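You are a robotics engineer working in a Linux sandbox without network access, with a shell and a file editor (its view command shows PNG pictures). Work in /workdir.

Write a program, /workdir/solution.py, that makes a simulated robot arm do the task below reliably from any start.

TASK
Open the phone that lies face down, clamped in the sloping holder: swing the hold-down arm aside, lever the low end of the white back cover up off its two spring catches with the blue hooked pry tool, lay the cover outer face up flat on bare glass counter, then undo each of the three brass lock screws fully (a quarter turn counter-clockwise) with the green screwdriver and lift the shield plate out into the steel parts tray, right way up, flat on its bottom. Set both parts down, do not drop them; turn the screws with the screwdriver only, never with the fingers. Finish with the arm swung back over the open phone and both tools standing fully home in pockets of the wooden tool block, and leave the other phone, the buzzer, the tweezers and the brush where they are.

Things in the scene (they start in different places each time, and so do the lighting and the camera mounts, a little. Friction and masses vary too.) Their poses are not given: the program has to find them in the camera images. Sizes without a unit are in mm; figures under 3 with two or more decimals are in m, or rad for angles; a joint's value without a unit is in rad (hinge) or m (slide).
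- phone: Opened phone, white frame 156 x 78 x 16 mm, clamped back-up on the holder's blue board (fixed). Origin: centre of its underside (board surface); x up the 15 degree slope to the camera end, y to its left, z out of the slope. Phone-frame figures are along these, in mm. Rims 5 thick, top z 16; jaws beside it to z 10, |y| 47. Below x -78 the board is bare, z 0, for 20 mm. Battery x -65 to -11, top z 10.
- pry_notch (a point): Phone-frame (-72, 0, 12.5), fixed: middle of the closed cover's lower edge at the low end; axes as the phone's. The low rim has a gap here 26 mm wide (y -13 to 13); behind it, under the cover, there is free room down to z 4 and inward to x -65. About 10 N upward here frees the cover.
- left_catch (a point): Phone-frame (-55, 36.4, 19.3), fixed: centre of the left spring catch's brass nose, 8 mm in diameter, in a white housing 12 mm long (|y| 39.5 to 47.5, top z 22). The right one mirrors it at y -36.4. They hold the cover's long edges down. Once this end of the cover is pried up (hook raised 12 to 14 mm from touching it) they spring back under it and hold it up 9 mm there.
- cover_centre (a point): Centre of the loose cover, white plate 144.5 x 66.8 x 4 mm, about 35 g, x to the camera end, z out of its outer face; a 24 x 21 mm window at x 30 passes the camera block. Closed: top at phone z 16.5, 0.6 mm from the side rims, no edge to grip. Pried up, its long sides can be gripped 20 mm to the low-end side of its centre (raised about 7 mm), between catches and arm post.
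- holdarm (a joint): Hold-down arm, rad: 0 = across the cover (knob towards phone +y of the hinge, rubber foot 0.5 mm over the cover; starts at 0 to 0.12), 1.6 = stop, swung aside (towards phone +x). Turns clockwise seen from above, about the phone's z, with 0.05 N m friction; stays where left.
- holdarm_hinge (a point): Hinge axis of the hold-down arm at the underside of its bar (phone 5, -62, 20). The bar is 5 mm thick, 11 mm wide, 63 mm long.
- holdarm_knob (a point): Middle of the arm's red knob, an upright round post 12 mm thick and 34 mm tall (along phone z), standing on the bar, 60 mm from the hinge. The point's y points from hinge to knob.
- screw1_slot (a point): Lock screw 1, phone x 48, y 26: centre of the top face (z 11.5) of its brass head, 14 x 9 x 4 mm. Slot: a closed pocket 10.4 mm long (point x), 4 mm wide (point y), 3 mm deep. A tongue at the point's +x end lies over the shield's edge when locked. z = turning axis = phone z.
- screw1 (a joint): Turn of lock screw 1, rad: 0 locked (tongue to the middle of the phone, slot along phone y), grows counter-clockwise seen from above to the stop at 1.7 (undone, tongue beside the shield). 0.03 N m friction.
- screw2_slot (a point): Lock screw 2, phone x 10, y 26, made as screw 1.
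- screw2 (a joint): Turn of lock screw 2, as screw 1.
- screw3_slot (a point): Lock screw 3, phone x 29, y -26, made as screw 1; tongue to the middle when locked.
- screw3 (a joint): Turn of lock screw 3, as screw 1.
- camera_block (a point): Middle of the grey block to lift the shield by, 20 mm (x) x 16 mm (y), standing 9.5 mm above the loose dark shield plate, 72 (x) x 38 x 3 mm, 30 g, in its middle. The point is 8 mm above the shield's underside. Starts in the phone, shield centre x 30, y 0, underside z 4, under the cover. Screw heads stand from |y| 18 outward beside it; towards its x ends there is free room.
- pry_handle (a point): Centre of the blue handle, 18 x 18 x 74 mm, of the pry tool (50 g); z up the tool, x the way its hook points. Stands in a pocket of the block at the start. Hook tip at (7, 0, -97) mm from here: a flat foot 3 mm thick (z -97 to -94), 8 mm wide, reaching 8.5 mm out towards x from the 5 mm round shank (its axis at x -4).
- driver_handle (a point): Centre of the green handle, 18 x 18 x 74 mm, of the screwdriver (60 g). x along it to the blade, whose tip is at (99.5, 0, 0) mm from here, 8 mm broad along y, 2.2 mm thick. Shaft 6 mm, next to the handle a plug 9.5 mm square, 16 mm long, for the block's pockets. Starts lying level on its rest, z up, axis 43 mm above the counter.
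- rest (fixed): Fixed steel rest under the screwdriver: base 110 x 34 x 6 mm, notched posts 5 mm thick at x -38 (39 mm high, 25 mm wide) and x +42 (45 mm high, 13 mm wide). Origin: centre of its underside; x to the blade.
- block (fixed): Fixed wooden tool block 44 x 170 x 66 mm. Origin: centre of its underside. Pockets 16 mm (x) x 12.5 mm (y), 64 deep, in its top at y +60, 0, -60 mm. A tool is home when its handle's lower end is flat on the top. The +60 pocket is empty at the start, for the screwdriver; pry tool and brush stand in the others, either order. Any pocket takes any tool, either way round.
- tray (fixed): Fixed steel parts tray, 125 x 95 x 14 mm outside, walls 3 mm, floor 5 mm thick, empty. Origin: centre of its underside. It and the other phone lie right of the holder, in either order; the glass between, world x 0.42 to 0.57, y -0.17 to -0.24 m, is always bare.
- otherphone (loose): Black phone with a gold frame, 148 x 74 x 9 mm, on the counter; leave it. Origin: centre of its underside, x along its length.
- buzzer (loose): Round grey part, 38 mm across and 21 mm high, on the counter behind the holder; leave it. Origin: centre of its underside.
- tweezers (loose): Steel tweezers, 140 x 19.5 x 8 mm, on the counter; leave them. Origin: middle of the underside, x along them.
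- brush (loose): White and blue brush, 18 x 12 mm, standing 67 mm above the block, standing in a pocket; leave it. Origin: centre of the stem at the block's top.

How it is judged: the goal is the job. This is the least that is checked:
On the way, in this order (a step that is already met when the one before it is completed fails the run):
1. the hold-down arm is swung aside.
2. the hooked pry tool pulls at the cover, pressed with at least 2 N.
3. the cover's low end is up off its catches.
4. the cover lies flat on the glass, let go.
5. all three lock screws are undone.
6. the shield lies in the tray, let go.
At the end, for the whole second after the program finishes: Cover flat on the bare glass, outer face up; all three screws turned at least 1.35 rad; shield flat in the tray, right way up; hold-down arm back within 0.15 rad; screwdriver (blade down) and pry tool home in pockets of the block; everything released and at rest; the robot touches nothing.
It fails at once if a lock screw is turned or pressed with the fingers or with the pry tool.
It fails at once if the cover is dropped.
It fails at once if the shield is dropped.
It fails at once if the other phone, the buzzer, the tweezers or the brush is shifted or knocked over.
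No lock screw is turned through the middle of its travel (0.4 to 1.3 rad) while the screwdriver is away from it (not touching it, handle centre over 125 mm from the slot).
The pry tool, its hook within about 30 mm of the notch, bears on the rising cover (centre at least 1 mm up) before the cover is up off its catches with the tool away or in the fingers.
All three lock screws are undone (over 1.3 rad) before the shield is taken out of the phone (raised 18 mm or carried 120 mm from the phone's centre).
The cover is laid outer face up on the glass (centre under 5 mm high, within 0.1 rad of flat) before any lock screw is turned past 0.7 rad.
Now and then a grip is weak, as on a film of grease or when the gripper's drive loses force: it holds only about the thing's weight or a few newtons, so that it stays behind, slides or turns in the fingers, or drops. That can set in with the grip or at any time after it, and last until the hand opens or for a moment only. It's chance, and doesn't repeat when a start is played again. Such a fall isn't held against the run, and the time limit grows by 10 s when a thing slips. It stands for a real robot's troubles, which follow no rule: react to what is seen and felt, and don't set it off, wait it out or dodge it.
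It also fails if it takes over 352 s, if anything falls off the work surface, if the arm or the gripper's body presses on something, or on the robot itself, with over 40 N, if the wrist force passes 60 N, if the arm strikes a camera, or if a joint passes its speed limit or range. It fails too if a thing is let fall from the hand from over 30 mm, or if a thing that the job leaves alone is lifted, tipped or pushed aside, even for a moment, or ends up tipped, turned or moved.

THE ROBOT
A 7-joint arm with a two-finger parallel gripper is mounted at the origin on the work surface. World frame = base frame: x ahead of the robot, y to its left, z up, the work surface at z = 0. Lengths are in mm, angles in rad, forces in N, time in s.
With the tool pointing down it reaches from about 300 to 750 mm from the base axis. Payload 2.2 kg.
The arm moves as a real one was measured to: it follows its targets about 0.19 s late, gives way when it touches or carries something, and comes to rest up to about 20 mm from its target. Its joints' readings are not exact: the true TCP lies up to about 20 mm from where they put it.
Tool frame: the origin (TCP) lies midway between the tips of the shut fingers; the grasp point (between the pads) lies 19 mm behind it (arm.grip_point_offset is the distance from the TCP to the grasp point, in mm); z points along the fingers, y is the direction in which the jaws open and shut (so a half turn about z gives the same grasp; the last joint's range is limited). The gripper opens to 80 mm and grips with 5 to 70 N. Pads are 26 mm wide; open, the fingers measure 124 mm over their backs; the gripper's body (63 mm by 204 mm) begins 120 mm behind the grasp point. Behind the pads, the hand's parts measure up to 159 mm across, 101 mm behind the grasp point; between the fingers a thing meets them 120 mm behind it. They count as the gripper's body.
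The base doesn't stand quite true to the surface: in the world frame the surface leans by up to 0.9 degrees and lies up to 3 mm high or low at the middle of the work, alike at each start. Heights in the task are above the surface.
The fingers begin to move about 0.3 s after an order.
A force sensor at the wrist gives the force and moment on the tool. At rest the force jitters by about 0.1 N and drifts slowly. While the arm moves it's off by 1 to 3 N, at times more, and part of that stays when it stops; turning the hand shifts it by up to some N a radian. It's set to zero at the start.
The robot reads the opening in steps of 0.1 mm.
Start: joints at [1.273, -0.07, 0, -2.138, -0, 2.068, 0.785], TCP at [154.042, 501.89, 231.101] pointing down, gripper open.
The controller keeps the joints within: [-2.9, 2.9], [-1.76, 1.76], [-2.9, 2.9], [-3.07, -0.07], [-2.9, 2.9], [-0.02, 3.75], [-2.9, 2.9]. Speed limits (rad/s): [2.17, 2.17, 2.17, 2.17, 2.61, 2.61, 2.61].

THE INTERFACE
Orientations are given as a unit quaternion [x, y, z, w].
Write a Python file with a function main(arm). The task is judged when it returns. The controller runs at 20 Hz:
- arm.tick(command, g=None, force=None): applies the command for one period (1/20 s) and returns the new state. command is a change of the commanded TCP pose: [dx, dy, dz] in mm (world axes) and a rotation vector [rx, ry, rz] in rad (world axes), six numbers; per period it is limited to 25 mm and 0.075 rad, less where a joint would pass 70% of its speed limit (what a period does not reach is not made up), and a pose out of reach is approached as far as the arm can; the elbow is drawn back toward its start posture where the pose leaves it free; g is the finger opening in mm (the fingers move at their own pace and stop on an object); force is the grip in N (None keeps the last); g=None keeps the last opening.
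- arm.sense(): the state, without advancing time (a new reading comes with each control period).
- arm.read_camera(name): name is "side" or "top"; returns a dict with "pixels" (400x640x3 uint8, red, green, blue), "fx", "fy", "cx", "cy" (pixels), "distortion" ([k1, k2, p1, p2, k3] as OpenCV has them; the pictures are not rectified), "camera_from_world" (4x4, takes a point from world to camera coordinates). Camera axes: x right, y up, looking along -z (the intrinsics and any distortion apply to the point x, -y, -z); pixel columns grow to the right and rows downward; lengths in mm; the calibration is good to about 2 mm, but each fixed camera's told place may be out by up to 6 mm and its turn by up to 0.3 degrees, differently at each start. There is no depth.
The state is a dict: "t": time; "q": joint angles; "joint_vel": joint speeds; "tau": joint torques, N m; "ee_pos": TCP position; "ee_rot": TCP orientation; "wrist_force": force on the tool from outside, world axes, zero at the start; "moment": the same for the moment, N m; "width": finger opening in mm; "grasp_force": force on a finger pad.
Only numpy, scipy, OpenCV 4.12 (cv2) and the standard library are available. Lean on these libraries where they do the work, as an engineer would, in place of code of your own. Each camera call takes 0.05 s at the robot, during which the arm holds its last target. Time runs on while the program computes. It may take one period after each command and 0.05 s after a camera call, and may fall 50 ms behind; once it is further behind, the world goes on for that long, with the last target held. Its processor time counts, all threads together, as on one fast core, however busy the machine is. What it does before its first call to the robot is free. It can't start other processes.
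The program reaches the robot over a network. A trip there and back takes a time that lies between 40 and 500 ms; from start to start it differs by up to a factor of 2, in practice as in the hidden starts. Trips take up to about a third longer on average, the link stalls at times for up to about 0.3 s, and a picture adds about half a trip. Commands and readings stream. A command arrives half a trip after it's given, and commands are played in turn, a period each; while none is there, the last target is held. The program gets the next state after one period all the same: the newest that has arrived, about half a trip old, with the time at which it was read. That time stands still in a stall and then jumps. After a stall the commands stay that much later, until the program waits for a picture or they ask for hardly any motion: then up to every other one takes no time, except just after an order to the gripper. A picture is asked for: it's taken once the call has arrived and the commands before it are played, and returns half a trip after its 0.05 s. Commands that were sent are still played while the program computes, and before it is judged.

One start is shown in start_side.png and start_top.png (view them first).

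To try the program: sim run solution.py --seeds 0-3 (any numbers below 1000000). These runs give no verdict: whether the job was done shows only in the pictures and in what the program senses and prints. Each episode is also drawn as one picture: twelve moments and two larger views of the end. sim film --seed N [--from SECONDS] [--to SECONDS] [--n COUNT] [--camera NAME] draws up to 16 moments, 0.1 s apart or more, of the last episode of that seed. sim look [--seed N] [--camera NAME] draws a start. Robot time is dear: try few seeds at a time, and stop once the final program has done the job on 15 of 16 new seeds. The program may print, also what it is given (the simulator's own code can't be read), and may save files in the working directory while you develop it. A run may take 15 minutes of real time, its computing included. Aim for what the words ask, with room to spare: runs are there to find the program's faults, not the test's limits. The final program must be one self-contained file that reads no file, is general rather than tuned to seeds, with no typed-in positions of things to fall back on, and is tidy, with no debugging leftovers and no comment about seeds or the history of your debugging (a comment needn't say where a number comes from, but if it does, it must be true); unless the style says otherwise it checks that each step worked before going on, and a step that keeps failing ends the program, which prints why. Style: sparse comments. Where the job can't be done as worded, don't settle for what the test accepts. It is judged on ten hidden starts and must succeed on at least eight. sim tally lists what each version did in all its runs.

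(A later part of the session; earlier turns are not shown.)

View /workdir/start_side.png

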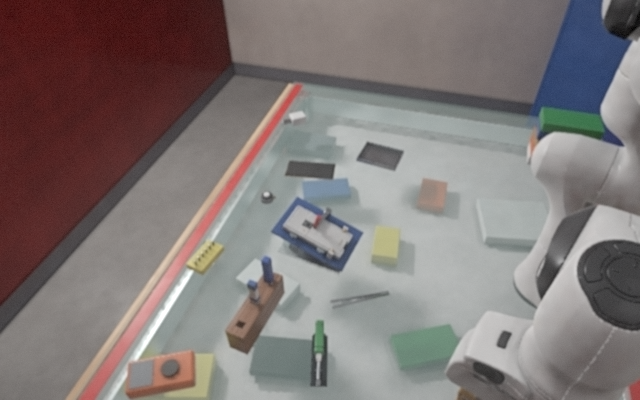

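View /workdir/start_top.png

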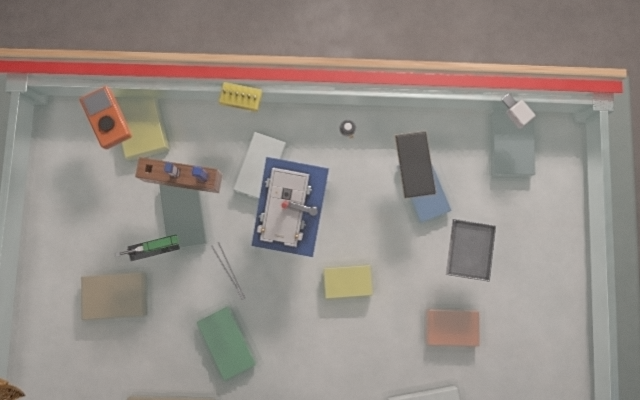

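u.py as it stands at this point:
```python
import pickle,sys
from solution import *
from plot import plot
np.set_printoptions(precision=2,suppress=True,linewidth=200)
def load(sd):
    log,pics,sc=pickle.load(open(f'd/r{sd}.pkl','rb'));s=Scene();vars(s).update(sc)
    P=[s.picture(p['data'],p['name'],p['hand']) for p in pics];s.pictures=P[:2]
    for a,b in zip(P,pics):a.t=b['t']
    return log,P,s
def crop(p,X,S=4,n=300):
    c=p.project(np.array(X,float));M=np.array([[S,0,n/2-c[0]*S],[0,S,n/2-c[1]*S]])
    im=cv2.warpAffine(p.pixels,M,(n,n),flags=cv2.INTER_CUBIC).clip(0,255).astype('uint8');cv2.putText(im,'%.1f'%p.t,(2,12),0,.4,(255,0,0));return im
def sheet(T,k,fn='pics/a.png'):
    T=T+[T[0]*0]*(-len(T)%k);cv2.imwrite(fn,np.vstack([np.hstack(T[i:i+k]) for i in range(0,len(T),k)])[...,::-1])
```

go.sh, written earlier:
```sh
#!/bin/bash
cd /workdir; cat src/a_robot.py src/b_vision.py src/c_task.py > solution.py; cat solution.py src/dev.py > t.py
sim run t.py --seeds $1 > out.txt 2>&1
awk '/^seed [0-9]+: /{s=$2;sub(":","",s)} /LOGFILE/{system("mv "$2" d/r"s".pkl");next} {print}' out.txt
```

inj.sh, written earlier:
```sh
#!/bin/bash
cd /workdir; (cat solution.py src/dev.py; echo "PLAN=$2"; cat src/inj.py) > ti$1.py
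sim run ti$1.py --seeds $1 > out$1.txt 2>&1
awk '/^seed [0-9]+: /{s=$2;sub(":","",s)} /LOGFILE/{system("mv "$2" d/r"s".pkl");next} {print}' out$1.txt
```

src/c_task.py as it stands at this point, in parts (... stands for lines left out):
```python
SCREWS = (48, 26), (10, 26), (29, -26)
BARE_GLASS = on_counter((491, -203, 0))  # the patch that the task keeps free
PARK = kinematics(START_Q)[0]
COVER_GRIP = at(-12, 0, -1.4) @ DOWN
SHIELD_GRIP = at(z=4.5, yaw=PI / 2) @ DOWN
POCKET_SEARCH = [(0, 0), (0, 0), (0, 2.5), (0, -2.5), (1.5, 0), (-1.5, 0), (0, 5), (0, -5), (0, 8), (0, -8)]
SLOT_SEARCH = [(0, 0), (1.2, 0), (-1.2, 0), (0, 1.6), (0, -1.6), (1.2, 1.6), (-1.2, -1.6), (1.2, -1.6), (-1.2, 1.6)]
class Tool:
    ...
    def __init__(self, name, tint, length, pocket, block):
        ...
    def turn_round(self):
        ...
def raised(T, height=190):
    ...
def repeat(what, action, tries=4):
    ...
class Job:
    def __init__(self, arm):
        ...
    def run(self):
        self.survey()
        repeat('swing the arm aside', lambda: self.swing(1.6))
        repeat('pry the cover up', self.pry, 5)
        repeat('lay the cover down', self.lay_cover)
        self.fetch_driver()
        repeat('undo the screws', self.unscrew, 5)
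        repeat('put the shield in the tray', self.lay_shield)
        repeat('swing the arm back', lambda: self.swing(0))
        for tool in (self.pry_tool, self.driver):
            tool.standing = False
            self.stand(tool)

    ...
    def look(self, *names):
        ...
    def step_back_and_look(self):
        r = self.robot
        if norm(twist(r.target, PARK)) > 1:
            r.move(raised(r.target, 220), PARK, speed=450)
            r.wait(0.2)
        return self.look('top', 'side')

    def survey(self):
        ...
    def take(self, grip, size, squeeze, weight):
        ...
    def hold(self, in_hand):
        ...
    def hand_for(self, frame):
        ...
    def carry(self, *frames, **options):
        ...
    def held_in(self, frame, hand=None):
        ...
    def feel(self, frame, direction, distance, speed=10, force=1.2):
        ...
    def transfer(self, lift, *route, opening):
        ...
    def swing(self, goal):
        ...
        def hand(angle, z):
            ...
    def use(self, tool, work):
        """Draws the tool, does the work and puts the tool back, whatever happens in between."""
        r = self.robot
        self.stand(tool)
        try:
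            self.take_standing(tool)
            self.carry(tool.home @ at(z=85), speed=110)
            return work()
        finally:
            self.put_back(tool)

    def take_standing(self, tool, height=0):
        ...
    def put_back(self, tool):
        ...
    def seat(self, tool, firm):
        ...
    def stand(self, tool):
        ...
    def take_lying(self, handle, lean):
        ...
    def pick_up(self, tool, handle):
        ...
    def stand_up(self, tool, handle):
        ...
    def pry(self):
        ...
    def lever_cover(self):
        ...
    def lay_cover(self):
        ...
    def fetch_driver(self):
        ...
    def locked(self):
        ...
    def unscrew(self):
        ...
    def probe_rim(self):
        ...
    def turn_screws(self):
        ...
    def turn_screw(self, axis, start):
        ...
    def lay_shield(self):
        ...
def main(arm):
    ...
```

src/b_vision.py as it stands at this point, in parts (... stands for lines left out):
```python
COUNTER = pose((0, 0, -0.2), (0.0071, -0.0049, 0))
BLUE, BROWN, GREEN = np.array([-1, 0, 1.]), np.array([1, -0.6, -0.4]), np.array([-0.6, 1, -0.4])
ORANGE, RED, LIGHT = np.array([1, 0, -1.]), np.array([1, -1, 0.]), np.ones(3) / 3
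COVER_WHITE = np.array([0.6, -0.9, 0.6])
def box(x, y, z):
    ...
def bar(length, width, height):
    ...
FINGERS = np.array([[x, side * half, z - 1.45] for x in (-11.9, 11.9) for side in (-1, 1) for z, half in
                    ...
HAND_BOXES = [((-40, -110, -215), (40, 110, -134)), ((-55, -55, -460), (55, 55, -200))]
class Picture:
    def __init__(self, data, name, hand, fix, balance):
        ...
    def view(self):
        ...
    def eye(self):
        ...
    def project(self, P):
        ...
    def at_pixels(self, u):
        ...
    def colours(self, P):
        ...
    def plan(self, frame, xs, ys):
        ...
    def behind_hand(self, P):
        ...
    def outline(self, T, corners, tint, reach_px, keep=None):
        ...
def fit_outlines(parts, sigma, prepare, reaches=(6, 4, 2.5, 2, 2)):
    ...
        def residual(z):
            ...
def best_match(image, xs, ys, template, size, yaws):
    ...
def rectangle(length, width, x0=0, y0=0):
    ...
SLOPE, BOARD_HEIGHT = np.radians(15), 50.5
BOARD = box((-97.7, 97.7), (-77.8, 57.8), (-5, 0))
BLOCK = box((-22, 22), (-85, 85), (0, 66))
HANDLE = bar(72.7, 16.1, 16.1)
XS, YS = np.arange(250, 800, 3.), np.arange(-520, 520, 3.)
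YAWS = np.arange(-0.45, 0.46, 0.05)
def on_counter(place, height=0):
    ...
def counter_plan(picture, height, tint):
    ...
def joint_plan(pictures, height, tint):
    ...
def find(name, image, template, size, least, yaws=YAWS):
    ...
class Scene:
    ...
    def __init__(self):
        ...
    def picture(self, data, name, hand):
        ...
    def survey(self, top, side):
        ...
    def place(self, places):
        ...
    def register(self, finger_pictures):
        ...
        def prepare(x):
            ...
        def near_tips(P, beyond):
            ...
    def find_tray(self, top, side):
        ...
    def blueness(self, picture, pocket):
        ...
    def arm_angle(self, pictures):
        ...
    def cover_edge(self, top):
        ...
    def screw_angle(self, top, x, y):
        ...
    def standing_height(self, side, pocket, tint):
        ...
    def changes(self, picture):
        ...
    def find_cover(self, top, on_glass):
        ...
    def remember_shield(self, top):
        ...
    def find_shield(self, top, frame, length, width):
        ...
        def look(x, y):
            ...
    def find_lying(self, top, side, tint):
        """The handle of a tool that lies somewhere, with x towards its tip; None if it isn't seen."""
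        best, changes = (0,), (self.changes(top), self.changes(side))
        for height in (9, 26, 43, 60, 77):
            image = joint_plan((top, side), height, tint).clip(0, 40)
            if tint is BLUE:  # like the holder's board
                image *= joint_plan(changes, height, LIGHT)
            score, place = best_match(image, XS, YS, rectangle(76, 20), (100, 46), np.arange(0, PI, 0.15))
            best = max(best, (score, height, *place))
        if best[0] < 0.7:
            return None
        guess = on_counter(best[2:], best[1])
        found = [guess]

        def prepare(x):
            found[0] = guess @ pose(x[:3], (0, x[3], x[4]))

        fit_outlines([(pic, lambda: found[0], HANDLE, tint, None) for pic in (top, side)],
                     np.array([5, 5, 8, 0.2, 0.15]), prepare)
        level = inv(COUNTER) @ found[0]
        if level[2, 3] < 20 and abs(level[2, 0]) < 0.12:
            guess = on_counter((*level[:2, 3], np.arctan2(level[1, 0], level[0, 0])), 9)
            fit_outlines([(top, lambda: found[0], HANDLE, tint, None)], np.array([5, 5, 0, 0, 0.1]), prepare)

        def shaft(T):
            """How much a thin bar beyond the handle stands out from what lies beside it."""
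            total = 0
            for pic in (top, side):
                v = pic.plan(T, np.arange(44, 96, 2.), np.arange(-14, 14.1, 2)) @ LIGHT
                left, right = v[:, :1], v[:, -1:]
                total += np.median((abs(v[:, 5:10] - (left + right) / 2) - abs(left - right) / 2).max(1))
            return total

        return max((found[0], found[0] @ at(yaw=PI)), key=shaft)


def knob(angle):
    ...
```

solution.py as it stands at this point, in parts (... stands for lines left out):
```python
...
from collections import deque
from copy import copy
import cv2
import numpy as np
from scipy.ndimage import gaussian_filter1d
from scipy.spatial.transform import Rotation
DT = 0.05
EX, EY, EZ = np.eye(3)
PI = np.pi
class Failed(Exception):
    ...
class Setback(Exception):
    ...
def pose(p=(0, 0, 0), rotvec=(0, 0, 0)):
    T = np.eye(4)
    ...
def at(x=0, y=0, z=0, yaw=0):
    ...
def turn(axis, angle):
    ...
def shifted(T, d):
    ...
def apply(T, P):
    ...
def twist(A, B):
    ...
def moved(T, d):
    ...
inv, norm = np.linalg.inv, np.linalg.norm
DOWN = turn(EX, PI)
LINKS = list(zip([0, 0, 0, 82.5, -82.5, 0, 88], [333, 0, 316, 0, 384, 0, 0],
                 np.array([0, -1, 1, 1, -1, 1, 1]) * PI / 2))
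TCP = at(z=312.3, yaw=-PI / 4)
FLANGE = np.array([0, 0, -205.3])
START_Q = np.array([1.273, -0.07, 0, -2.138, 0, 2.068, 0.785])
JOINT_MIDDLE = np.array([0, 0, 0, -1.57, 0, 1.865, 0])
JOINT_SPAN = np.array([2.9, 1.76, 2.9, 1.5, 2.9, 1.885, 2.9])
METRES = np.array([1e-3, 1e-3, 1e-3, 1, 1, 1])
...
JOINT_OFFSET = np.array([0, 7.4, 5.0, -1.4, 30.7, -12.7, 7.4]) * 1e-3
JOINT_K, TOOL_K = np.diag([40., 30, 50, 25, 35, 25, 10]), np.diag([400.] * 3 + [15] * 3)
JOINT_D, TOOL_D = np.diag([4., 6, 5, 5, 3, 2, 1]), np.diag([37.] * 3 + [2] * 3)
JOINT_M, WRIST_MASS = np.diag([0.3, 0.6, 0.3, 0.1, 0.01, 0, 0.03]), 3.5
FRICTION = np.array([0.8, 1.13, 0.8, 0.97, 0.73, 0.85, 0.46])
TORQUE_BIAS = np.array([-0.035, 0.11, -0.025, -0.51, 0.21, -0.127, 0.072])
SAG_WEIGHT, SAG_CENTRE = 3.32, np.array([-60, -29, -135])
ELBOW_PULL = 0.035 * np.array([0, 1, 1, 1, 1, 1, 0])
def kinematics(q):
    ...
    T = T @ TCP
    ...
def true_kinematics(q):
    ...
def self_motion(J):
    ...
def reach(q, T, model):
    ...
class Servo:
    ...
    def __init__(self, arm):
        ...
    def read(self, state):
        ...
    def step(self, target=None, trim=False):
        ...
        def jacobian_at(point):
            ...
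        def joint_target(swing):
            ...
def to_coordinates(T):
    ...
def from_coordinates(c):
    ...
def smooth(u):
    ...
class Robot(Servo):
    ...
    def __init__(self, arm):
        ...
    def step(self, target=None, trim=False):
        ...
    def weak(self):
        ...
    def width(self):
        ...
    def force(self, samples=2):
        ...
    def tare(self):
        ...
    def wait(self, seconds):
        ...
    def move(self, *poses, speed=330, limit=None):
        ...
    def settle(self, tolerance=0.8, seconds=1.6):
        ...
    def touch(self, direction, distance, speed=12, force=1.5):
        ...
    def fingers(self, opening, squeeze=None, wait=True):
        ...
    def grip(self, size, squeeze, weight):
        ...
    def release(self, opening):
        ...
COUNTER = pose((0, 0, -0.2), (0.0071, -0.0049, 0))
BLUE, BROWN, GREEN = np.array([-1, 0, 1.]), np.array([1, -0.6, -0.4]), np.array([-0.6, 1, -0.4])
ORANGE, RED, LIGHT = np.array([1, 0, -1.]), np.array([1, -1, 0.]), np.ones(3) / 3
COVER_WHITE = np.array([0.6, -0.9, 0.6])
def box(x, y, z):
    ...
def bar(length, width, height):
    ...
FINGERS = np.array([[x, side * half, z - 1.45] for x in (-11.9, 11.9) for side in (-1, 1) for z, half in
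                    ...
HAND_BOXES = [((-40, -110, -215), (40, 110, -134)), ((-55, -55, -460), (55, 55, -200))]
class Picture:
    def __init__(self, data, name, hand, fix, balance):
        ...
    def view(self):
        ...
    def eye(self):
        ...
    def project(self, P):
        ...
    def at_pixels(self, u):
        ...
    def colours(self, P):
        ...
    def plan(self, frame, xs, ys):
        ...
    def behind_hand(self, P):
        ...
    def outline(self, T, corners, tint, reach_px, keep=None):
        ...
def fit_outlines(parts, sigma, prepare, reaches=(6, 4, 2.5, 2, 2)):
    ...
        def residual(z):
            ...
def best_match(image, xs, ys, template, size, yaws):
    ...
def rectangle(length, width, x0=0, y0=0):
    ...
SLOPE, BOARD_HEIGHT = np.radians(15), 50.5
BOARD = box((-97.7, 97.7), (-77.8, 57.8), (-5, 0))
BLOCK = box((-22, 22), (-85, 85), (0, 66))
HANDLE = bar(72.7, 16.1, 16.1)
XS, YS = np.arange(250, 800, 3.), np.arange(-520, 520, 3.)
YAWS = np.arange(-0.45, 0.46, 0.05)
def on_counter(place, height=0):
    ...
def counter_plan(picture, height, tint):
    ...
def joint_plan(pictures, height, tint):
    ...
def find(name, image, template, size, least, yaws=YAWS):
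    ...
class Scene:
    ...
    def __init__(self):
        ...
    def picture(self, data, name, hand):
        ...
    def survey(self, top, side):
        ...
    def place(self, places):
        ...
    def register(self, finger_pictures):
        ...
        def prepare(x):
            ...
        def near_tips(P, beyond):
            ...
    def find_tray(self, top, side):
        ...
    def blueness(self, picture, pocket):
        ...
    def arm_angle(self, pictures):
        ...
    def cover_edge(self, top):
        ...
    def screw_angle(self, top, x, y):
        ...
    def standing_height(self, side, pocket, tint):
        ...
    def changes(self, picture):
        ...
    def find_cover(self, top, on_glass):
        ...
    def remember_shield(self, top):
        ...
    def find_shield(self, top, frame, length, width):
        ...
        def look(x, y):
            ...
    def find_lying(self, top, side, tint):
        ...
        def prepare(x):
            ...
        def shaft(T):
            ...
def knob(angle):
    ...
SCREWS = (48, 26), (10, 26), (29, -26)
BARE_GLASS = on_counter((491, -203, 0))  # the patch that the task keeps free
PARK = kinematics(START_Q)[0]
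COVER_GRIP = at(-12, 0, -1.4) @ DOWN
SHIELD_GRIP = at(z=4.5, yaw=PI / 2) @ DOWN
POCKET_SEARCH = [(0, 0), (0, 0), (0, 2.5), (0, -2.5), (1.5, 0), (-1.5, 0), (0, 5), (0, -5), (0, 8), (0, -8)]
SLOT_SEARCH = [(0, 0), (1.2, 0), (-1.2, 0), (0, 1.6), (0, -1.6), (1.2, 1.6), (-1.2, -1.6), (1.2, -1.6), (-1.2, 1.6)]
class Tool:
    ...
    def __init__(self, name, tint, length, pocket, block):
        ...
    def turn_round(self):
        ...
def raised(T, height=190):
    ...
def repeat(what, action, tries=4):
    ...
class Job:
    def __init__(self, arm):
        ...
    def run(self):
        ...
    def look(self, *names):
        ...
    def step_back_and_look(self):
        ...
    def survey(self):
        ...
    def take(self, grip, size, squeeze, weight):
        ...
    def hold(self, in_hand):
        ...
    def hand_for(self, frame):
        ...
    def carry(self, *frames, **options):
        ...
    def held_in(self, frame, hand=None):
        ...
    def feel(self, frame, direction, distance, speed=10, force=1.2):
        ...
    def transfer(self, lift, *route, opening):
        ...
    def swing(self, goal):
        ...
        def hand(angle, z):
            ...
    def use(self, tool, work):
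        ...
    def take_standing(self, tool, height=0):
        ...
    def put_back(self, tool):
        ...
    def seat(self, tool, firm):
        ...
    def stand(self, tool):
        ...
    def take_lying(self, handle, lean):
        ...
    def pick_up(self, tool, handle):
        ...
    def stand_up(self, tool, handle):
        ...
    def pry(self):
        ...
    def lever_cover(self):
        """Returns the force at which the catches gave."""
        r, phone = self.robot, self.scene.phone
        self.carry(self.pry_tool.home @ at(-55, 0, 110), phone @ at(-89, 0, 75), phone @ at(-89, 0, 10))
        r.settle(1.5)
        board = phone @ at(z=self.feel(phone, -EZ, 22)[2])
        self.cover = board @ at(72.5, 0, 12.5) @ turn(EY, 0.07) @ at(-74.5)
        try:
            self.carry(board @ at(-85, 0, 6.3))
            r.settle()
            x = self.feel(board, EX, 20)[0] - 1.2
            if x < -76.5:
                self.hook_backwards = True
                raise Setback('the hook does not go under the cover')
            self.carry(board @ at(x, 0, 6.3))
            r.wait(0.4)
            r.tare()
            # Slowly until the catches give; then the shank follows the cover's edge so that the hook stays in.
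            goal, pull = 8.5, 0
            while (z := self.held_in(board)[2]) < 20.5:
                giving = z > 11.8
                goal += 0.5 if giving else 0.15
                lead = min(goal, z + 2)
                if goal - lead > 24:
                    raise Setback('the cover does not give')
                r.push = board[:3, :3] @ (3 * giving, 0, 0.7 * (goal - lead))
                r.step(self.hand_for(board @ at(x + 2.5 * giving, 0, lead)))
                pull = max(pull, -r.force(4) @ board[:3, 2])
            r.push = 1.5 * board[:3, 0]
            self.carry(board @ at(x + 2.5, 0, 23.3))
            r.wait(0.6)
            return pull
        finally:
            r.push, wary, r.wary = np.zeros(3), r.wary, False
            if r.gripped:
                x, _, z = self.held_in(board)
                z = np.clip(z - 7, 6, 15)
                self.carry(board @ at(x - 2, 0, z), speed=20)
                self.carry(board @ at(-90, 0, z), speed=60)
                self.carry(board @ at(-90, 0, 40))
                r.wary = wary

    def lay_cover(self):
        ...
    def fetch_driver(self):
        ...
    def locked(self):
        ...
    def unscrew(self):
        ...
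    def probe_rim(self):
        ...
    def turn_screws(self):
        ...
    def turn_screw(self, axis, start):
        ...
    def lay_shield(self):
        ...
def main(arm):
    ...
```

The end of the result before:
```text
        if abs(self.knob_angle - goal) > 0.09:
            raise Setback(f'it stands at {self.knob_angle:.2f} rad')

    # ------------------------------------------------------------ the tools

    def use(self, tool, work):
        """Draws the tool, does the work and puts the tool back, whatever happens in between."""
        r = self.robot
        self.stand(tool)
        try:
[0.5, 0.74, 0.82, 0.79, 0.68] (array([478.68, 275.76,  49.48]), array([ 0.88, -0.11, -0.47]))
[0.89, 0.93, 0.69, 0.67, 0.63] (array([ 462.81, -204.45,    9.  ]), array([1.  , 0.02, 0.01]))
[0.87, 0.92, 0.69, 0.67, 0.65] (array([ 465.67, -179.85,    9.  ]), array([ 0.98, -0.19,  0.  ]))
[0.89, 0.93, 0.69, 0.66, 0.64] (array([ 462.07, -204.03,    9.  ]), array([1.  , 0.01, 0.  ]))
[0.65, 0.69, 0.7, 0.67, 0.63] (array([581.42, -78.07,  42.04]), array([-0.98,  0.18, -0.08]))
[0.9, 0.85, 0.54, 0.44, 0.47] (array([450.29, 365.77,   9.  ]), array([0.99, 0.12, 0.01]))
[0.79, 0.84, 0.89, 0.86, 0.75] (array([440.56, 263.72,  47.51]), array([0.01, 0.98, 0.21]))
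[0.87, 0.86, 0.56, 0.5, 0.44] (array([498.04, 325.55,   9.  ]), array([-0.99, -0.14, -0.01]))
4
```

```bash
cd /workdir && sed -i 's/if best\[0\] < 0.7:/if best[0] < 0.74:/' src/b_vision.py && python3 - <<'E'
s=open('src/c_task.py').read()
a='''        r = self.robot
        self.stand(tool)
        try:'''
assert a in s
open('src/c_task.py','w').write(s.replace(a,'''        self.stand(tool)
        try:'''))
E
./go.sh 15,24,25,26
```

```text
seed 15: ran (245.92 s, 1.36 s of it while the program computed)
  peaks (forces smoothed over 0.04 s; joint_speed as a share of its limit): {'wrist_N': 5.69, 'joint_speed': 0.48}
  printed:
    arm_a 0.04 | arm_a 1.56 | grip 15.7@31 | seat [ 0.73 -0.07  2.76]
     | [40] Setback while trying to pry the cover up: the grip went weak.
    stand -2.5 | grip 15.0@51 | [-88.4   -0.01   0.74] | [-71.01   0.05   5.25] | seat [2.4  1.53 0.52]
     | grip 60.6@89 | [ 0.27 -0.15  0.97] | cover [ 493. -201.    1.] 0.77 | cover [683.  82.  99.] 0.39 | grip 14.1@108 | seat [ 1.19  0.31 -1.23]
     | grip 15.0@133 | [75.35 23.95 16.48] | [73.59 23.97 12.61] | [68.03 29.58 13.43] | [73.04 24.07 12.61] | [67.53 29.35 13.24] | [-0.3  0.1  8.5] | [-0.33  0.39  8.44] | [-0.02  0.13  8.53] | seat [ 0.43  0.88 -0.14]
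     | screw 1.71 | screw 1.71 | screw 1.74 | grip 14.6@211 | [ 0.75 -0.44 -2.  ] | shield [ 487. -375.    4.] 0.79 | arm_a 0.04 | stand -2.5 | stand -5.5 | [244] Done.
    pry force 2.36
    weak (t, after grip, force, until): [[31.8, 0.8, 4.2, 31.9]]
seed 24: ran (225.12 s, 1.48 s of it while the program computed)
  peaks (forces smoothed over 0.04 s; joint_speed as a share of its limit): {'wrist_N': 7.32, 'joint_speed': 0.55}
  printed:
    arm_a 0.02 | arm_a 1.58 | grip 15.7@30 | [-88.5   -0.05   0.71] | [-71.44  -0.04   5.41] | seat [ 2.09 -0.16 -0.51]
     | grip 63.9@69 | [ 0.14 -0.1   1.21] | cover [ 493. -201.    1.] 0.72 | cover [630.  91.  90.] 0.44 | grip 15.6@89 | seat [ 4.53  1.42 -1.5 ]
     | [114] The grip feels weak; taking it again.
    grip 15.0@116 | [75.29 23.87 16.85] | [72.98 23.88 12.64] | [67.54 29.3  13.36] | [72.86 24.08 12.63] | [67.34 31.67 13.29] | [ 0.59 -0.26  8.46] | [0.38 0.07 8.5 ] | [-0.07 -0.02  8.52] | seat [1.25 0.46 0.21]
     | screw 1.71 | screw 1.74 | screw 1.68 | grip 14.6@192 | [ 0.88 -0.58 -2.08] | shield [ 473. -355.    4.] 0.79 | arm_a 0.04 | stand -0.5 | stand 3.0 | [223] Done.
    pry force 2.84
    weak (t, after grip, force, until): []
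seed 25: ran (222.72 s, 1.34 s of it while the program computed)
  peaks (forces smoothed over 0.04 s; joint_speed as a share of its limit): {'wrist_N': 6.99, 'joint_speed': 0.53}
  printed:
    arm_a 0.1 | arm_a 1.56 | grip 15.7@29 | [-88.61   0.19   0.41] | [-71.14  -0.25   5.53] | seat [ 1.88  1.31 -0.57]
     | [68] The grip feels weak; taking it again.
    grip 60.6@70 | [ 0.21 -0.11  0.91] | cover [ 493. -201.    1.] 0.81 | cover [563.  68.  74.] 0.44 | grip 14.1@89 | seat [ 0.81 -0.1  -0.89]
     | grip 15.0@114 | [75.56 23.96 16.28] | [73.4  23.97 12.71] | [68.07 29.55 13.1 ] | [73.08 24.48 12.74] | [68.09 29.42 12.97] | [ 0.1  -0.63  8.6 ] | [-0.25 -0.84  8.35] | [-0.6  -0.07  8.53] | seat [-3.08 -0.67 -0.3 ]
     | screw 1.71 | screw 1.74 | screw 1.71 | grip 14.4@190 | [ 0.69 -0.42 -1.76] | shield [ 665. -262.    5.] 0.71 | arm_a 0.02 | stand 2.0 | stand 0.0 | [221] Done.
    pry force 2.75
    weak (t, after grip, force, until): []
seed 26: ran (228.11 s, 1.35 s of it while the program computed)
  peaks (forces smoothed over 0.04 s; joint_speed as a share of its limit): {'wrist_N': 7.69, 'joint_speed': 0.48}
  printed:
    arm_a 0.04 | arm_a 1.56 | grip 15.7@31 | [-88.5   -0.18   0.97] | [-71.14   0.18   5.25] | seat [1.49 1.1  0.21]
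     | grip 63.9@71 | [ 0.32 -0.17  1.26] | cover [ 493. -201.    1.] 0.74 | cover [556.  61.  74.] 0.44 | grip 15.6@91 | seat [ 3.98  0.94 -2.4 ]
     | grip 15.7@115 | [75.5  23.87 16.61] | [72.93 24.04 12.65] | [67.89 28.32 13.24] | [73.12 24.27 12.65] | [67.59 30.72 13.39] | [-0.03  0.12  8.54] | [ 0.09 -0.02  8.46] | [0.11 0.45 8.54] | seat [1.37 1.38 0.06]
     | screw 1.68 | screw 1.71 | screw 1.74 | grip 17.2@193 | [ 0.93 -0.55 -1.8 ] | shield [ 463. -367.    3.] 0.79 | arm_a 0.04 | stand -1.0 | stand 1.0 | [227] Done.
    pry force 3.23
    weak (t, after grip, force, until): []
seed 15 drawn, picture: /workdir/pics/film_58_15.png
seed 24 drawn, picture: /workdir/pics/film_58_24.png
seed 25 drawn, picture: /workdir/pics/film_58_25.png
seed 26 drawn, picture: /workdir/pics/film_58_26.png
4 run
```

```bash
cd /workdir && cat > c11.py <<'E'
from u import *
for sd in (15,24,25,26):
    log,P,s=load(sd)
    L=[l for l in log if l['tag'].startswith('step<lever_cover')]
    print(sd)
    for l in L[::4]:
        p=apply(inv(s.phone)@l['P'],l['tip']);F=(l['wrist_force']-l['zero'])@s.phone[:3,:3]
        print('  %.2f z %.1f x %.1f F'%(l['t'],p[2],p[0]),F.round(1))
E
python3 c11.py | head -120
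```

View /workdir/pics/film_58_26.png

```text
15
  61.53 z 6.8 x -70.9 F [ 1.1 -0.4  0.4]
  61.73 z 6.9 x -71.9 F [ 1.2 -0.2 -0.1]
  61.93 z 9.5 x -71.2 F [ 0.9 -0.1  0. ]
  62.12 z 10.4 x -71.1 F [ 1.2 -0.3  0.3]
  62.34 z 11.1 x -72.5 F [ 1.5 -0.1 -0.4]
  62.53 z 10.9 x -72.6 F [ 1.2 -0.1 -0. ]
  62.73 z 11.1 x -72.5 F [ 1.4 -0.1 -0.3]
  62.93 z 11.5 x -72.6 F [ 1.8  0.  -1.6]
  63.13 z 11.5 x -72.5 F [ 1.8 -0.  -1.5]
  63.33 z 11.6 x -72.6 F [ 1.8 -0.2 -2.1]
  63.52 z 11.7 x -72.6 F [ 1.9 -0.3 -2.2]
  63.74 z 11.9 x -72.5 F [ 1.8 -0.5 -2.2]
  63.94 z 12.5 x -72.5 F [ 1.2 -0.2 -1.8]
  64.13 z 13.8 x -72.4 F [ 1.2  0.1 -1.1]
  64.33 z 15.9 x -70.8 F [ 0.2 -0.1 -1.1]
  64.54 z 19.4 x -67.5 F [-1.4 -0.  -0. ]
24
  40.65 z 7.6 x -71.3 F [-1.5  0.  -0.3]
  40.86 z 7.3 x -71.8 F [ 0.   0.1 -0.3]
  41.06 z 9.2 x -71.6 F [-0.1  0.2 -0.2]
  41.25 z 9.4 x -71.9 F [ 0.3  0.1 -0.3]
  41.45 z 11.2 x -71.7 F [ 1.1  0.2 -1.6]
  41.66 z 11.2 x -72.9 F [ 0.5 -0.  -1. ]
  41.84 z 11.2 x -73.0 F [ 0.2 -0.1 -1.2]
  42.05 z 11.3 x -73.0 F [ 0.8 -0.1 -1.7]
  42.25 z 11.5 x -73.2 F [ 0.7  0.2 -2.4]
  42.46 z 11.5 x -73.2 F [ 0.7  0.1 -2.6]
  42.66 z 11.7 x -73.3 F [ 0.6  0.1 -2.8]
  42.86 z 12.0 x -73.2 F [ 0.6 -0.1 -2.6]
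  43.06 z 12.9 x -73.2 F [ 0.   0.2 -2.2]
  43.26 z 14.7 x -72.6 F [-0.9  0.  -1.8]
  43.46 z 17.9 x -68.5 F [-3.2  0.1 -0.4]
  43.65 z 21.0 x -68.2 F [-3.2  0.2 -0.2]
25
  40.03 z 7.3 x -71.3 F [0.1 0.3 0.2]
  40.24 z 7.4 x -71.3 F [0.2 0.4 0.4]
  40.43 z 7.6 x -71.9 F [ 0.1  0.7 -1.1]
  40.64 z 9.8 x -72.1 F [ 0.5  0.4 -0.2]
  40.83 z 9.5 x -72.4 F [ 0.3  0.4 -0.3]
  41.04 z 10.6 x -72.1 F [ 0.5  0.3 -0.5]
  41.23 z 10.9 x -72.2 F [ 0.3  0.3 -1.2]
  41.44 z 11.0 x -72.3 F [ 0.6  0.2 -0.8]
  41.63 z 11.4 x -72.6 F [ 0.6  0.2 -2.2]
  41.83 z 11.4 x -72.8 F [ 0.7  0.4 -2.2]
  42.04 z 11.6 x -73.0 F [ 0.5  0.5 -3.1]
  42.24 z 12.0 x -73.0 F [ 0.6  0.4 -2.3]
  42.44 z 12.7 x -72.9 F [ 0.5  0.1 -1.7]
  42.64 z 14.4 x -72.6 F [ 0.3  0.4 -1.1]
  42.84 z 17.1 x -68.2 F [-2.6  0.7 -0.8]
  43.04 z 19.5 x -67.9 F [-3.4 -0.1 -0.1]
26
  42.25 z 7.1 x -71.2 F [-0.9  0.   0.3]
  42.46 z 6.9 x -71.3 F [ 0.  -0.1 -0.3]
  42.66 z 7.3 x -72.0 F [-0.  -0.2 -0.9]
  42.86 z 9.8 x -71.4 F [ 0.3 -0.  -0.6]
  43.06 z 10.5 x -71.2 F [ 0.   0.1 -0.7]
  43.25 z 12.0 x -71.8 F [ 1.  0. -3.]
  43.44 z 11.6 x -73.0 F [ 0.5 -0.2 -1.7]
  43.65 z 11.4 x -73.0 F [ 0.7 -0.  -1.3]
  43.85 z 11.5 x -73.0 F [ 0.7  0.  -1.7]
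  44.04 z 11.6 x -73.0 F [ 0.8 -0.  -1.5]
  44.25 z 11.9 x -73.0 F [ 0.9  0.  -3.2]
  44.45 z 12.0 x -73.0 F [ 0.7 -0.  -3.2]
  44.66 z 12.9 x -72.9 F [ 0.3 -0.1 -2.2]
  44.84 z 14.0 x -72.8 F [ 0.5  0.2 -1.6]
  45.06 z 16.5 x -69.5 F [-0.6 -0.3 -1.4]
  45.24 z 18.9 x -68.1 F [-3.1  0.5 -0.2]
  45.44 z 21.8 x -67.9 F [-2.6 -0.1 -1. ]
```

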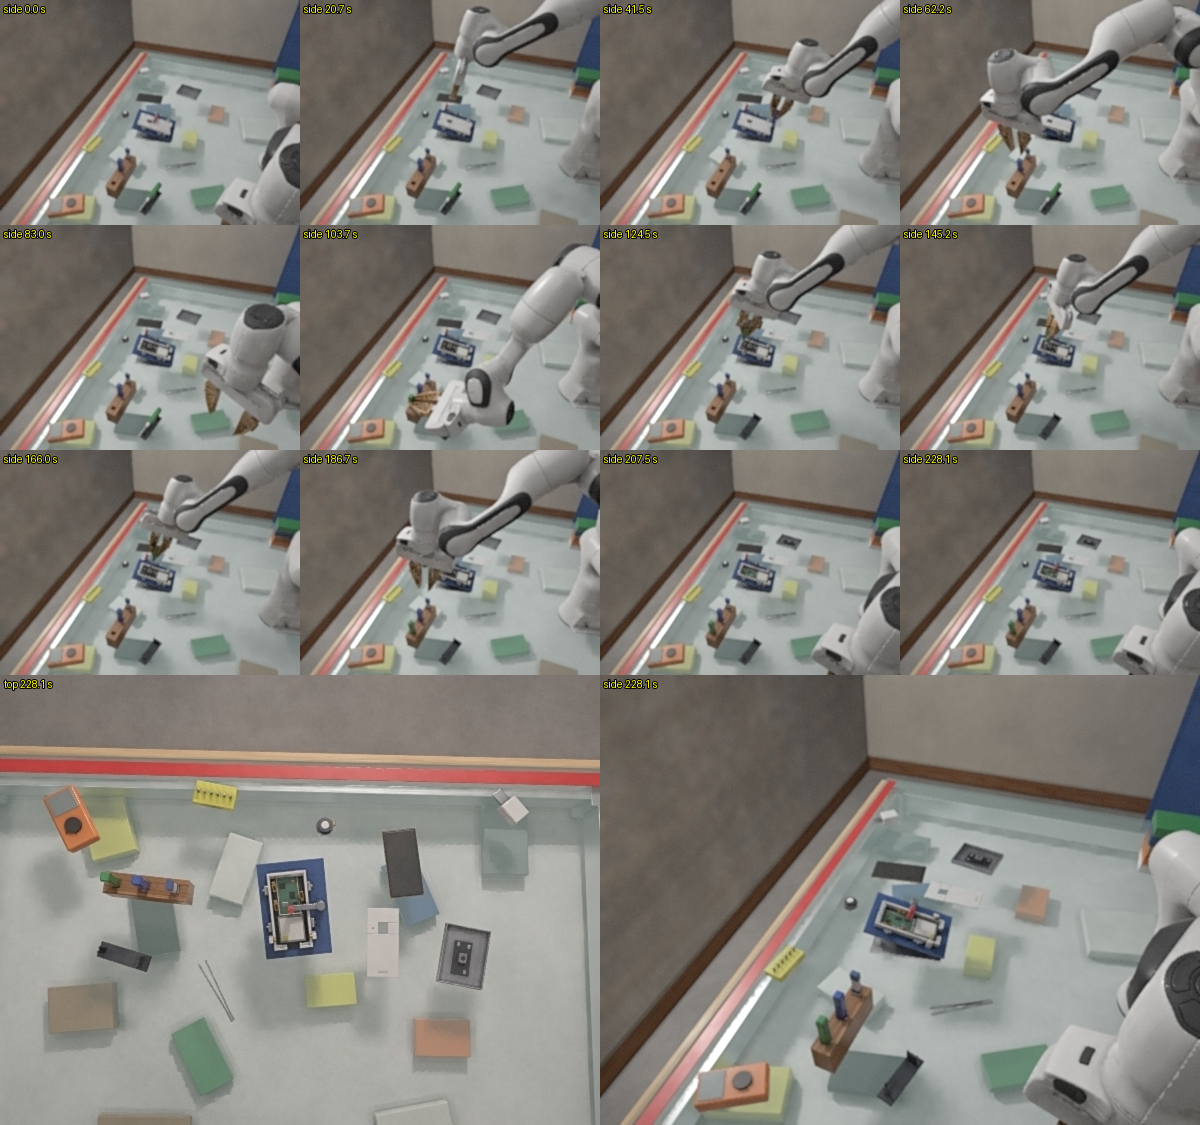

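```bash
cd /workdir && cp src/c_task.py c_task_bak.py && python3 - <<'E'
s=open('src/c_task.py').read()
a=s[s.index("            # Slowly until the catches give"):s.index("            r.push = 1.5 * board[:3, 0]")]
b='''            # Slowly until the cover gives; the hook then goes fully in, over the battery, and stays pressed in.
            goal, pull, pressed = 8.5, 0, 0
            while (z := self.held_in(board)[2]) < 20.5:
                pressed += pressed > 0 or z > 12.1
                if not pressed:
                    goal += 0.15
                elif pressed > 18:
                    goal += 0.5
                else:
                    goal = min(goal, 15)
                lead, inward = min(goal, z + 2), min(1, pressed / 3)
                if goal - lead > 24:
                    raise Setback('the cover does not give')
                r.push = board[:3, :3] @ (3.5 * inward, 0, 0.7 * (goal - lead))
                r.step(self.hand_for(board @ at(x + 2.5 * inward, 0, lead)))
                pull = max(pull, -r.force(4) @ board[:3, 2])
'''
open('src/c_task.py','w').write(s.replace(a,b))
E
cat src/a_robot.py src/b_vision.py src/c_task.py > solution.py
cat > src/stop.py <<'E'

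def _f(self):raise Failed('early')
Job.fetch_driver=_f
E
cat solution.py src/dev.py src/stop.py > t.py; sim run t.py --seeds 15,24,25,26 > out.txt 2>&1
awk '/^seed [0-9]+: /{s=$2;sub(":","",s)} /LOGFILE/{system("mv "$2" d/r"s".pkl");next} {print}' out.txt; python3 c11.py
```

```text
seed 15: ran (86.67 s, 1.19 s of it while the program computed)
  peaks (forces smoothed over 0.04 s; joint_speed as a share of its limit): {'wrist_N': 6.74, 'joint_speed': 0.48}
  printed:
    arm_a 0.04 | arm_a 1.56 | grip 15.7@31 | [-88.87  -0.06   0.77] | [-70.89   0.03   5.31] | seat [1.59 1.39 0.68]
     | grip 63.9@71 | [ 0.41 -0.23  1.27] | cover [ 493. -201.    1.] 0.77 | cover [682.  82.  99.] 0.39 | [85] Stopped: early
    pry force 3.03
    weak (t, after grip, force, until): []
seed 24: ran (84.41 s, 1.23 s of it while the program computed)
  peaks (forces smoothed over 0.04 s; joint_speed as a share of its limit): {'wrist_N': 4.69, 'joint_speed': 0.48}
  printed:
    arm_a 0.02 | arm_a 1.58 | grip 15.7@30 | [-88.5   -0.05   0.71] | [-71.46  -0.03   5.5 ] | seat [2.51 0.95 0.36]
     | grip 63.9@70 | [ 0.17 -0.12  1.23] | cover [ 493. -201.    1.] 0.72 | cover [630.  91.  90.] 0.44 | [83] Stopped: early
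    pry force 2.69
    weak (t, after grip, force, until): []
seed 25: ran (83.18 s, 1.2 s of it while the program computed)
  peaks (forces smoothed over 0.04 s; joint_speed as a share of its limit): {'wrist_N': 6.88, 'joint_speed': 0.52}
  printed:
    arm_a 0.1 | arm_a 1.56 | grip 15.7@30 | [-88.25   0.36   0.44] | [-71.11  -0.25   5.55] | seat [ 1.73  1.16 -0.59]
     | grip 63.9@69 | [ 0.13 -0.1   1.22] | cover [ 493. -201.    1.] 0.81 | cover [563.  68.  74.] 0.45 | [82] Stopped: early
    pry force 2.56
    weak (t, after grip, force, until): []
seed 26: ran (87.19 s, 1.19 s of it while the program computed)
  peaks (forces smoothed over 0.04 s; joint_speed as a share of its limit): {'wrist_N': 5.54, 'joint_speed': 0.45}
  printed:
    arm_a 0.04 | arm_a 1.58 | grip 15.7@31 | [-88.89  -0.12   0.98] | [-71.12   0.26   5.03] | seat [1.35 1.41 0.19]
     | grip 63.9@72 | [ 0.29 -0.16  1.21] | cover [ 493. -201.    1.] 0.73 | cover [556.  61.  74.] 0.44 | [86] Stopped: early
    pry force 3.44
    weak (t, after grip, force, until): []
seed 15 drawn, picture: /workdir/pics/film_62_15.png
seed 24 drawn, picture: /workdir/pics/film_62_24.png
seed 25 drawn, picture: /workdir/pics/film_62_25.png
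seed 26 drawn, picture: /workdir/pics/film_62_26.png
4 run
15
  42.38 z 6.6 x -71.0 F [-0.   0.1 -0.2]
  42.56 z 6.6 x -71.2 F [ 0.2 -0.  -0.2]
  42.76 z 8.4 x -71.2 F [ 0.1 -0.3  0.1]
  42.97 z 9.9 x -71.0 F [ 0.3 -0.3 -0.2]
  43.16 z 10.9 x -71.2 F [ 0.6 -0.3 -0.7]
  43.36 z 11.2 x -72.6 F [ 0.2 -0.2 -0.5]
  43.56 z 11.1 x -72.6 F [ 0.5 -0.2 -0.8]
  43.77 z 11.2 x -72.6 F [ 0.6  0.1 -0.9]
  43.97 z 11.6 x -72.6 F [ 0.7  0.2 -2.4]
  44.17 z 11.6 x -72.6 F [ 0.6  0.1 -2.2]
  44.37 z 11.8 x -72.6 F [ 1.1  0.3 -3.2]
  44.57 z 11.8 x -72.6 F [ 0.8 -0.1 -3.1]
  44.77 z 12.1 x -72.6 F [ 0.4  0.1 -2.6]
  44.97 z 13.1 x -72.5 F [ 0.1 -0.  -2.1]
  45.16 z 14.8 x -71.8 F [ 0.5  0.1 -0.8]
  45.37 z 16.7 x -71.0 F [-0.4 -0.2 -1.1]
  45.57 z 17.1 x -68.0 F [-2.9  0.3  0.3]
  45.77 z 16.9 x -68.0 F [-2.9 -0.1  0.6]
  45.98 z 16.9 x -68.0 F [-3.  -0.4  0.6]
  46.16 z 16.9 x -68.0 F [-2.9 -0.2  0.6]
  46.38 z 18.3 x -67.9 F [-2.7  0.4  0.1]
  46.57 z 20.2 x -67.8 F [-2.5  0.3 -0.5]
  46.76 z 21.7 x -67.6 F [-3.1  0.   0. ]
24
  40.56 z 7.7 x -71.3 F [-1.1  0.1 -0.2]
  40.74 z 7.4 x -71.8 F [ 0.4 -0.1 -0.2]
  40.95 z 7.7 x -71.9 F [0.4 0.5 0.1]
  41.15 z 7.7 x -72.6 F [ 0.3 -0.1 -0.8]
  41.36 z 8.7 x -71.6 F [ 0.2 -0.  -0.4]
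  41.56 z 9.3 x -71.6 F [ 0.2 -0.2 -0.4]
  41.76 z 11.6 x -72.0 F [ 0.4  0.2 -1.4]
  41.96 z 11.6 x -72.3 F [ 0.7  0.1 -3.2]
  42.16 z 12.0 x -73.4 F [ 0.5  0.2 -1.5]
  42.36 z 12.0 x -73.4 F [ 0.4  0.2 -1.8]
  42.53 z 12.0 x -73.4 F [ 0.3  0.2 -1.7]
  42.76 z 12.2 x -73.4 F [ 0.4  0.  -2.3]
  42.95 z 12.8 x -73.4 F [-0.1  0.2 -2.2]
  43.16 z 14.4 x -72.9 F [ 0.3  0.  -1.1]
  43.35 z 16.3 x -69.5 F [-1.3  0.1 -1.9]
  43.56 z 16.8 x -68.5 F [-3.4 -0.2  0.2]
  43.76 z 16.7 x -68.6 F [-2.9  0.1 -0. ]
  43.95 z 16.7 x -68.5 F [-3.3 -0.  -0.1]
  44.15 z 16.7 x -68.6 F [-3.1  0.1  0.1]
  44.36 z 17.9 x -68.5 F [-3.   0.1 -0.7]
  44.56 z 19.9 x -68.3 F [-2.7  0.2 -0.3]
  44.75 z 20.7 x -68.2 F [-3.   0.3 -0.4]
25
  40.04 z 7.1 x -71.3 F [-0.4 -0.   0.4]
  40.24 z 7.3 x -71.3 F [-0.3  0.2  0.5]
  40.44 z 7.6 x -71.9 F [-0.3  0.5 -1.2]
  40.65 z 9.6 x -71.8 F [-0.2  0.1 -0.3]
  40.83 z 9.4 x -72.1 F [ 0.1  0.2 -0. ]
  41.05 z 10.4 x -72.1 F [ 0.1  0.4 -0.4]
  41.24 z 10.8 x -72.1 F [ 0.1  0.2 -0.3]
  41.45 z 11.0 x -72.2 F [ 0.2  0.1 -0.7]
  41.64 z 11.2 x -72.5 F [ 0.4  0.2 -2.3]
  41.84 z 11.4 x -73.0 F [ 0.2  0.3 -2.3]
  42.05 z 11.5 x -73.1 F [ 0.2  0.3 -3. ]
  42.25 z 11.9 x -73.1 F [ 0.2  0.3 -2.4]
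  42.45 z 12.6 x -73.1 F [-0.   0.2 -1.6]
  42.65 z 14.0 x -72.8 F [-0.   0.1 -1.1]
  42.85 z 15.6 x -71.3 F [-0.   0.2 -1.2]
  43.05 z 16.8 x -68.2 F [-3.4  0.3  0.6]
  43.25 z 16.4 x -68.2 F [-3.1  0.3  0.2]
  43.44 z 16.2 x -68.3 F [-3.1  0.2  0.3]
  43.65 z 16.4 x -68.2 F [-3.1  0.4 -0.9]
  43.85 z 18.3 x -68.2 F [-3.4  0.6  0.2]
  44.05 z 20.5 x -67.8 F [-3.6  0.2 -0.3]
26
  42.29 z 6.9 x -71.0 F [-0.5  0.2 -0.5]
  42.48 z 6.6 x -71.3 F [ 1.   0.1 -0.9]
  42.70 z 7.1 x -71.9 F [ 1.5 -0.1 -0.9]
  42.89 z 9.4 x -71.6 F [ 1.5  0.3 -0.9]
  43.10 z 10.4 x -71.2 F [ 0.8 -0.2 -0.7]
  43.30 z 11.9 x -71.7 F [ 2.2 -0.  -3.7]
  43.50 z 11.9 x -73.0 F [ 1.7  0.  -1.9]
  43.70 z 11.5 x -73.0 F [ 1.8 -0.1 -1.5]
  43.90 z 11.6 x -73.0 F [ 1.7 -0.1 -2.2]
  44.09 z 11.7 x -73.0 F [ 1.7 -0.3 -2.6]
  44.28 z 11.9 x -73.0 F [ 2.   0.  -3.5]
  44.49 z 12.1 x -73.0 F [ 1.6 -0.  -3.4]
  44.69 z 12.6 x -72.9 F [ 1.6  0.  -3. ]
  44.88 z 13.8 x -72.9 F [ 1.5  0.  -2. ]
  45.09 z 15.5 x -71.9 F [ 1.3 -0.1 -1.8]
  45.30 z 17.1 x -69.1 F [ 0.2  0.2 -0.6]
  45.50 z 17.5 x -68.3 F [-1.9 -0.  -0.4]
  45.70 z 17.3 x -68.3 F [-1.9 -0.  -0.2]
  45.88 z 17.3 x -68.3 F [-1.9  0.1 -0.2]
  46.08 z 17.3 x -68.3 F [-1.9  0.1 -0.5]
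  46.30 z 19.1 x -68.2 F [-2.2  0.1 -0.4]
  46.49 z 20.4 x -68.1 F [-1.8 -0.  -1. ]
```

```bash
cd /workdir && (./inj.sh 20 "[('lever_cover',1.6)]" > i20.txt & ./inj.sh 21 "[('probe_rim',1.8)]" > i21.txt & ./inj.sh 22 "[('lay_cover',1.0),('lay_shield',1.3)]" > i22.txt & wait); cat i20.txt i21.txt i22.txt
```

```text
seed 20: stopped at 127.17 s: the program stopped with an error, or used up its computing time (127.17 s, 2.97 s of it while the program computed)
  peaks (forces smoothed over 0.04 s; joint_speed as a share of its limit): {'wrist_N': 7.18, 'joint_speed': 0.53}
  printed:
    Traceback (most recent call last):
      File "/workdir/ti20.py", line 853, in use
        self.carry(tool.home @ at(z=85), speed=110)
        ~~~~~~~~~~^^^^^^^^^^^^^^^^^^^^^^^^^^^^^^^^^
      File "/workdir/ti20.py", line 792, in carry
        self.robot.move(*map(self.hand_for, frames), **options)
        ~~~~~~~~~~~~~~~^^^^^^^^^^^^^^^^^^^^^^^^^^^^^^^^^^^^^^^^
      File "/workdir/ti20.py", line 264, in move
        self.step(from_coordinates(points[0] + smooth((t - starts) / times) @ legs))
        ~~~~~~~~~^^^^^^^^^^^^^^^^^^^^^^^^^^^^^^^^^^^^^^^^^^^^^^^^^^^^^^^^^^^^^^^^^^^
      File "/workdir/ti20.py", line 234, in step
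        raise Setback(problem)
    program.Setback: the grip went weak
    
    During handling of the above exception, another exception occurred:
    
    Traceback (most recent call last):
      File "/workdir/ti20.py", line 1237, in main
        try:_main(arm)
            ~~~~~^^^^^
      File "/workdir/ti20.py", line 1198, in main
        Job(arm).run()
        ~~~~~~~~~~~~^^
      File "/workdir/ti20.py", line 735, in run
        repeat('pry the cover up', self.pry, 5)
        ~~~~~~^^^^^^^^^^^^^^^^^^^^^^^^^^^^^^^^^
      File "/workdir/ti20.py", line 718, in repeat
        return action()
      File "/workdir/ti20.py", line 1003, in pry
        pull = self.use(self.pry_tool, self.lever_cover)
      File "/workdir/ti20.py", line 856, in use
        self.put_back(tool)
        ~~~~~~~~~~~~~^^^^^^
      File "/workdir/ti20.py", line 875, in put_back
        tool.standing = self.seat(tool, firm) and firm
                        ~~~~~~~~~^^^^^^^^^^^^
      File "/workdir/ti20.py", line 1226, in g
        o=f(self,*a,**k);note(fmt(self,o,a));return o
      File "/workdir/ti20.py", line 893, in seat
        contact = r.touch(down, self.held_in(home)[2] - depth, speed, 0.9 if r.weak() else 2.5)
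      File "/workdir/ti20.py", line 294, in touch
        self.step(shifted(start, direction * done + aside))
                                             ^^^^
    UnboundLocalError: cannot access local variable 'done' where it is not associated with a value
    arm_a 0.08 | arm_a 1.6 | grip 15.7@31 | [33] INJECT [587.2  254.97 179.99]
    [35] Setback while putting the pry tool back: it slipped out of the fingers.
    [36] Setback while trying to pry the cover up: the grip went weak.
    stand None | lying (array([478.65, 276.6 ,  53.35]), array([ 0.89, -0.1 , -0.45])) | grip 15.6@48 | [-0.04 -0.12  1.63] | stand None | lying (array([ 391.69, -106.21,    9.97]), array([-0.01,  1.  ,  0.01])) | grip 15.1@72 | seat [2.88 1.55 1.41]
     | grip 15.7@97 | [-88.19   0.03   0.94] | [-77.02  -0.01   5.28] | seat [ 2.08  0.81 -0.2 ]
     | [121] Setback while trying to pry the cover up: the hook does not go under the cover.
    grip 15.7@125 | weak (t, after grip, force, until): [[33.5, 2.3, 0.0, 34.4], [125.5, 0.4, 4.0, 125.6]]
seed 20 drawn, picture: /workdir/pics/film_65_20.png
1 run
seed 21: ran (298.26 s, 3.37 s of it while the program computed)
  peaks (forces smoothed over 0.04 s; joint_speed as a share of its limit): {'wrist_N': 6.96, 'joint_speed': 0.56}
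  printed:
    arm_a 0.04 | arm_a 1.58 | grip 15.7@31 | [-87.96   0.01   0.9 ] | [-71.45  -0.01   5.46] | seat [ 1.03  0.78 -0.26]
     | grip 63.9@70 | [ 0.2  -0.11  1.21] | cover [ 493. -201.    1.] 0.74 | cover [459. 104.  41.] 0.42 | grip 15.6@91 | seat [ 4.17  1.15 -1.49]
     | grip 15.7@115 | [117] INJECT [601.71 342.71 183.08]
    [119] Setback while putting the screwdriver back: it slipped out of the fingers.
    [120] Setback at the screws: the grip went weak.
    stand None | lying (array([576.25, 424.83,  14.64]), array([-0.83, -0.56, -0.01])) | grip 15.4@131 | [-0.16 -0.98 -0.57] | stand None | lying (array([398.95, -67.77,  10.27]), array([0.  , 1.  , 0.01])) | grip 15.1@158 | seat [ 4.13  1.21 -0.58]
     | screw 0.12 | screw 0.12 | screw -0.0 | [175] Setback while trying to undo the screws: 3 still locked.
    grip 15.7@183 | [74.92 23.95 16.48] | [69.78 24.02 12.66] | [64.17 31.8  13.42] | [70.04 23.61 12.69] | [64.89 33.91 13.18] | [-0.04 -0.22  8.56] | [-0.07 -0.23  8.48] | [-0.01  0.07  8.54] | seat [ 1.69  1.04 -0.37]
     | screw 1.71 | screw 1.71 | screw 1.68 | grip 17.2@264 | [ 0.76 -0.74 -1.98] | shield [ 459. -358.    4.] 0.81 | arm_a 0.04 | stand 3.0 | stand 2.5 | [297] Done.
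    weak (t, after grip, force, until): [[117.7, 2.4, 0.0, 118.4]]
seed 21 drawn, picture: /workdir/pics/film_63_21.png
1 run
seed 22: ran (265.08 s, 2.03 s of it while the program computed)
  peaks (forces smoothed over 0.04 s; joint_speed as a share of its limit): {'wrist_N': 9.79, 'joint_speed': 0.48}
  printed:
    arm_a 0.12 | arm_a 1.58 | grip 15.7@30 | [-87.99   0.25   0.85] | [-71.03  -0.08   5.16] | seat [ 1.51  0.75 -0.33]
     | grip 63.9@71 | [72] INJECT [528.85  -5.46  80.99]
    [75] Setback while moving the cover: it slipped out of the fingers.
    cover [ 592. -120.    2.] 0.46 | cover [543.  -6.  68.] 0.74 | [80] Setback while trying to lay the cover down: it is not on the bare glass.
    grip 63.9@90 | [ 0.19 -0.12  1.24] | cover [ 493. -201.    1.] 0.77 | cover [536.  62.  67.] 0.43 | grip 15.6@109 | seat [ 3.94  0.99 -0.7 ]
     | grip 15.7@133 | [75.42 24.06 16.62] | [73.03 24.17 12.69] | [67.42 29.1  13.35] | [73.34 23.32 12.7 ] | [67.76 31.75 13.33] | [-0.17  0.39  8.61] | [-0.1   0.03  8.59] | [ 0.3  -0.41  8.55] | seat [2.04 1.56 0.23]
     | screw 1.74 | screw 1.77 | screw 1.65 | grip 17.2@208 | [210] INJECT [573.96  -6.37  88.31]
    [213] Setback while moving the shield: it slipped out of the fingers.
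    shield [ 441. -390.    3.] 0.47 | shield [575.  -7.  64.] 0.89 | shield [582.  -4.   3.] 0.84 | [217] Setback while trying to put the shield in the tray: it is not in the tray.
    [229] The grip feels weak; taking it again.
    grip 14.3@231 | [ 1.19 -0.73 -1.57] | shield [ 483. -366.    4.] 0.84 | arm_a 0.02 | stand 1.0 | stand 3.0 | [263] Done.
    weak (t, after grip, force, until): [[72.3, 1.7, 0.0, 73.0], [210.2, 1.8, 0.0, 210.8]]
seed 22 drawn, picture: /workdir/pics/film_64_22.png
1 run
```

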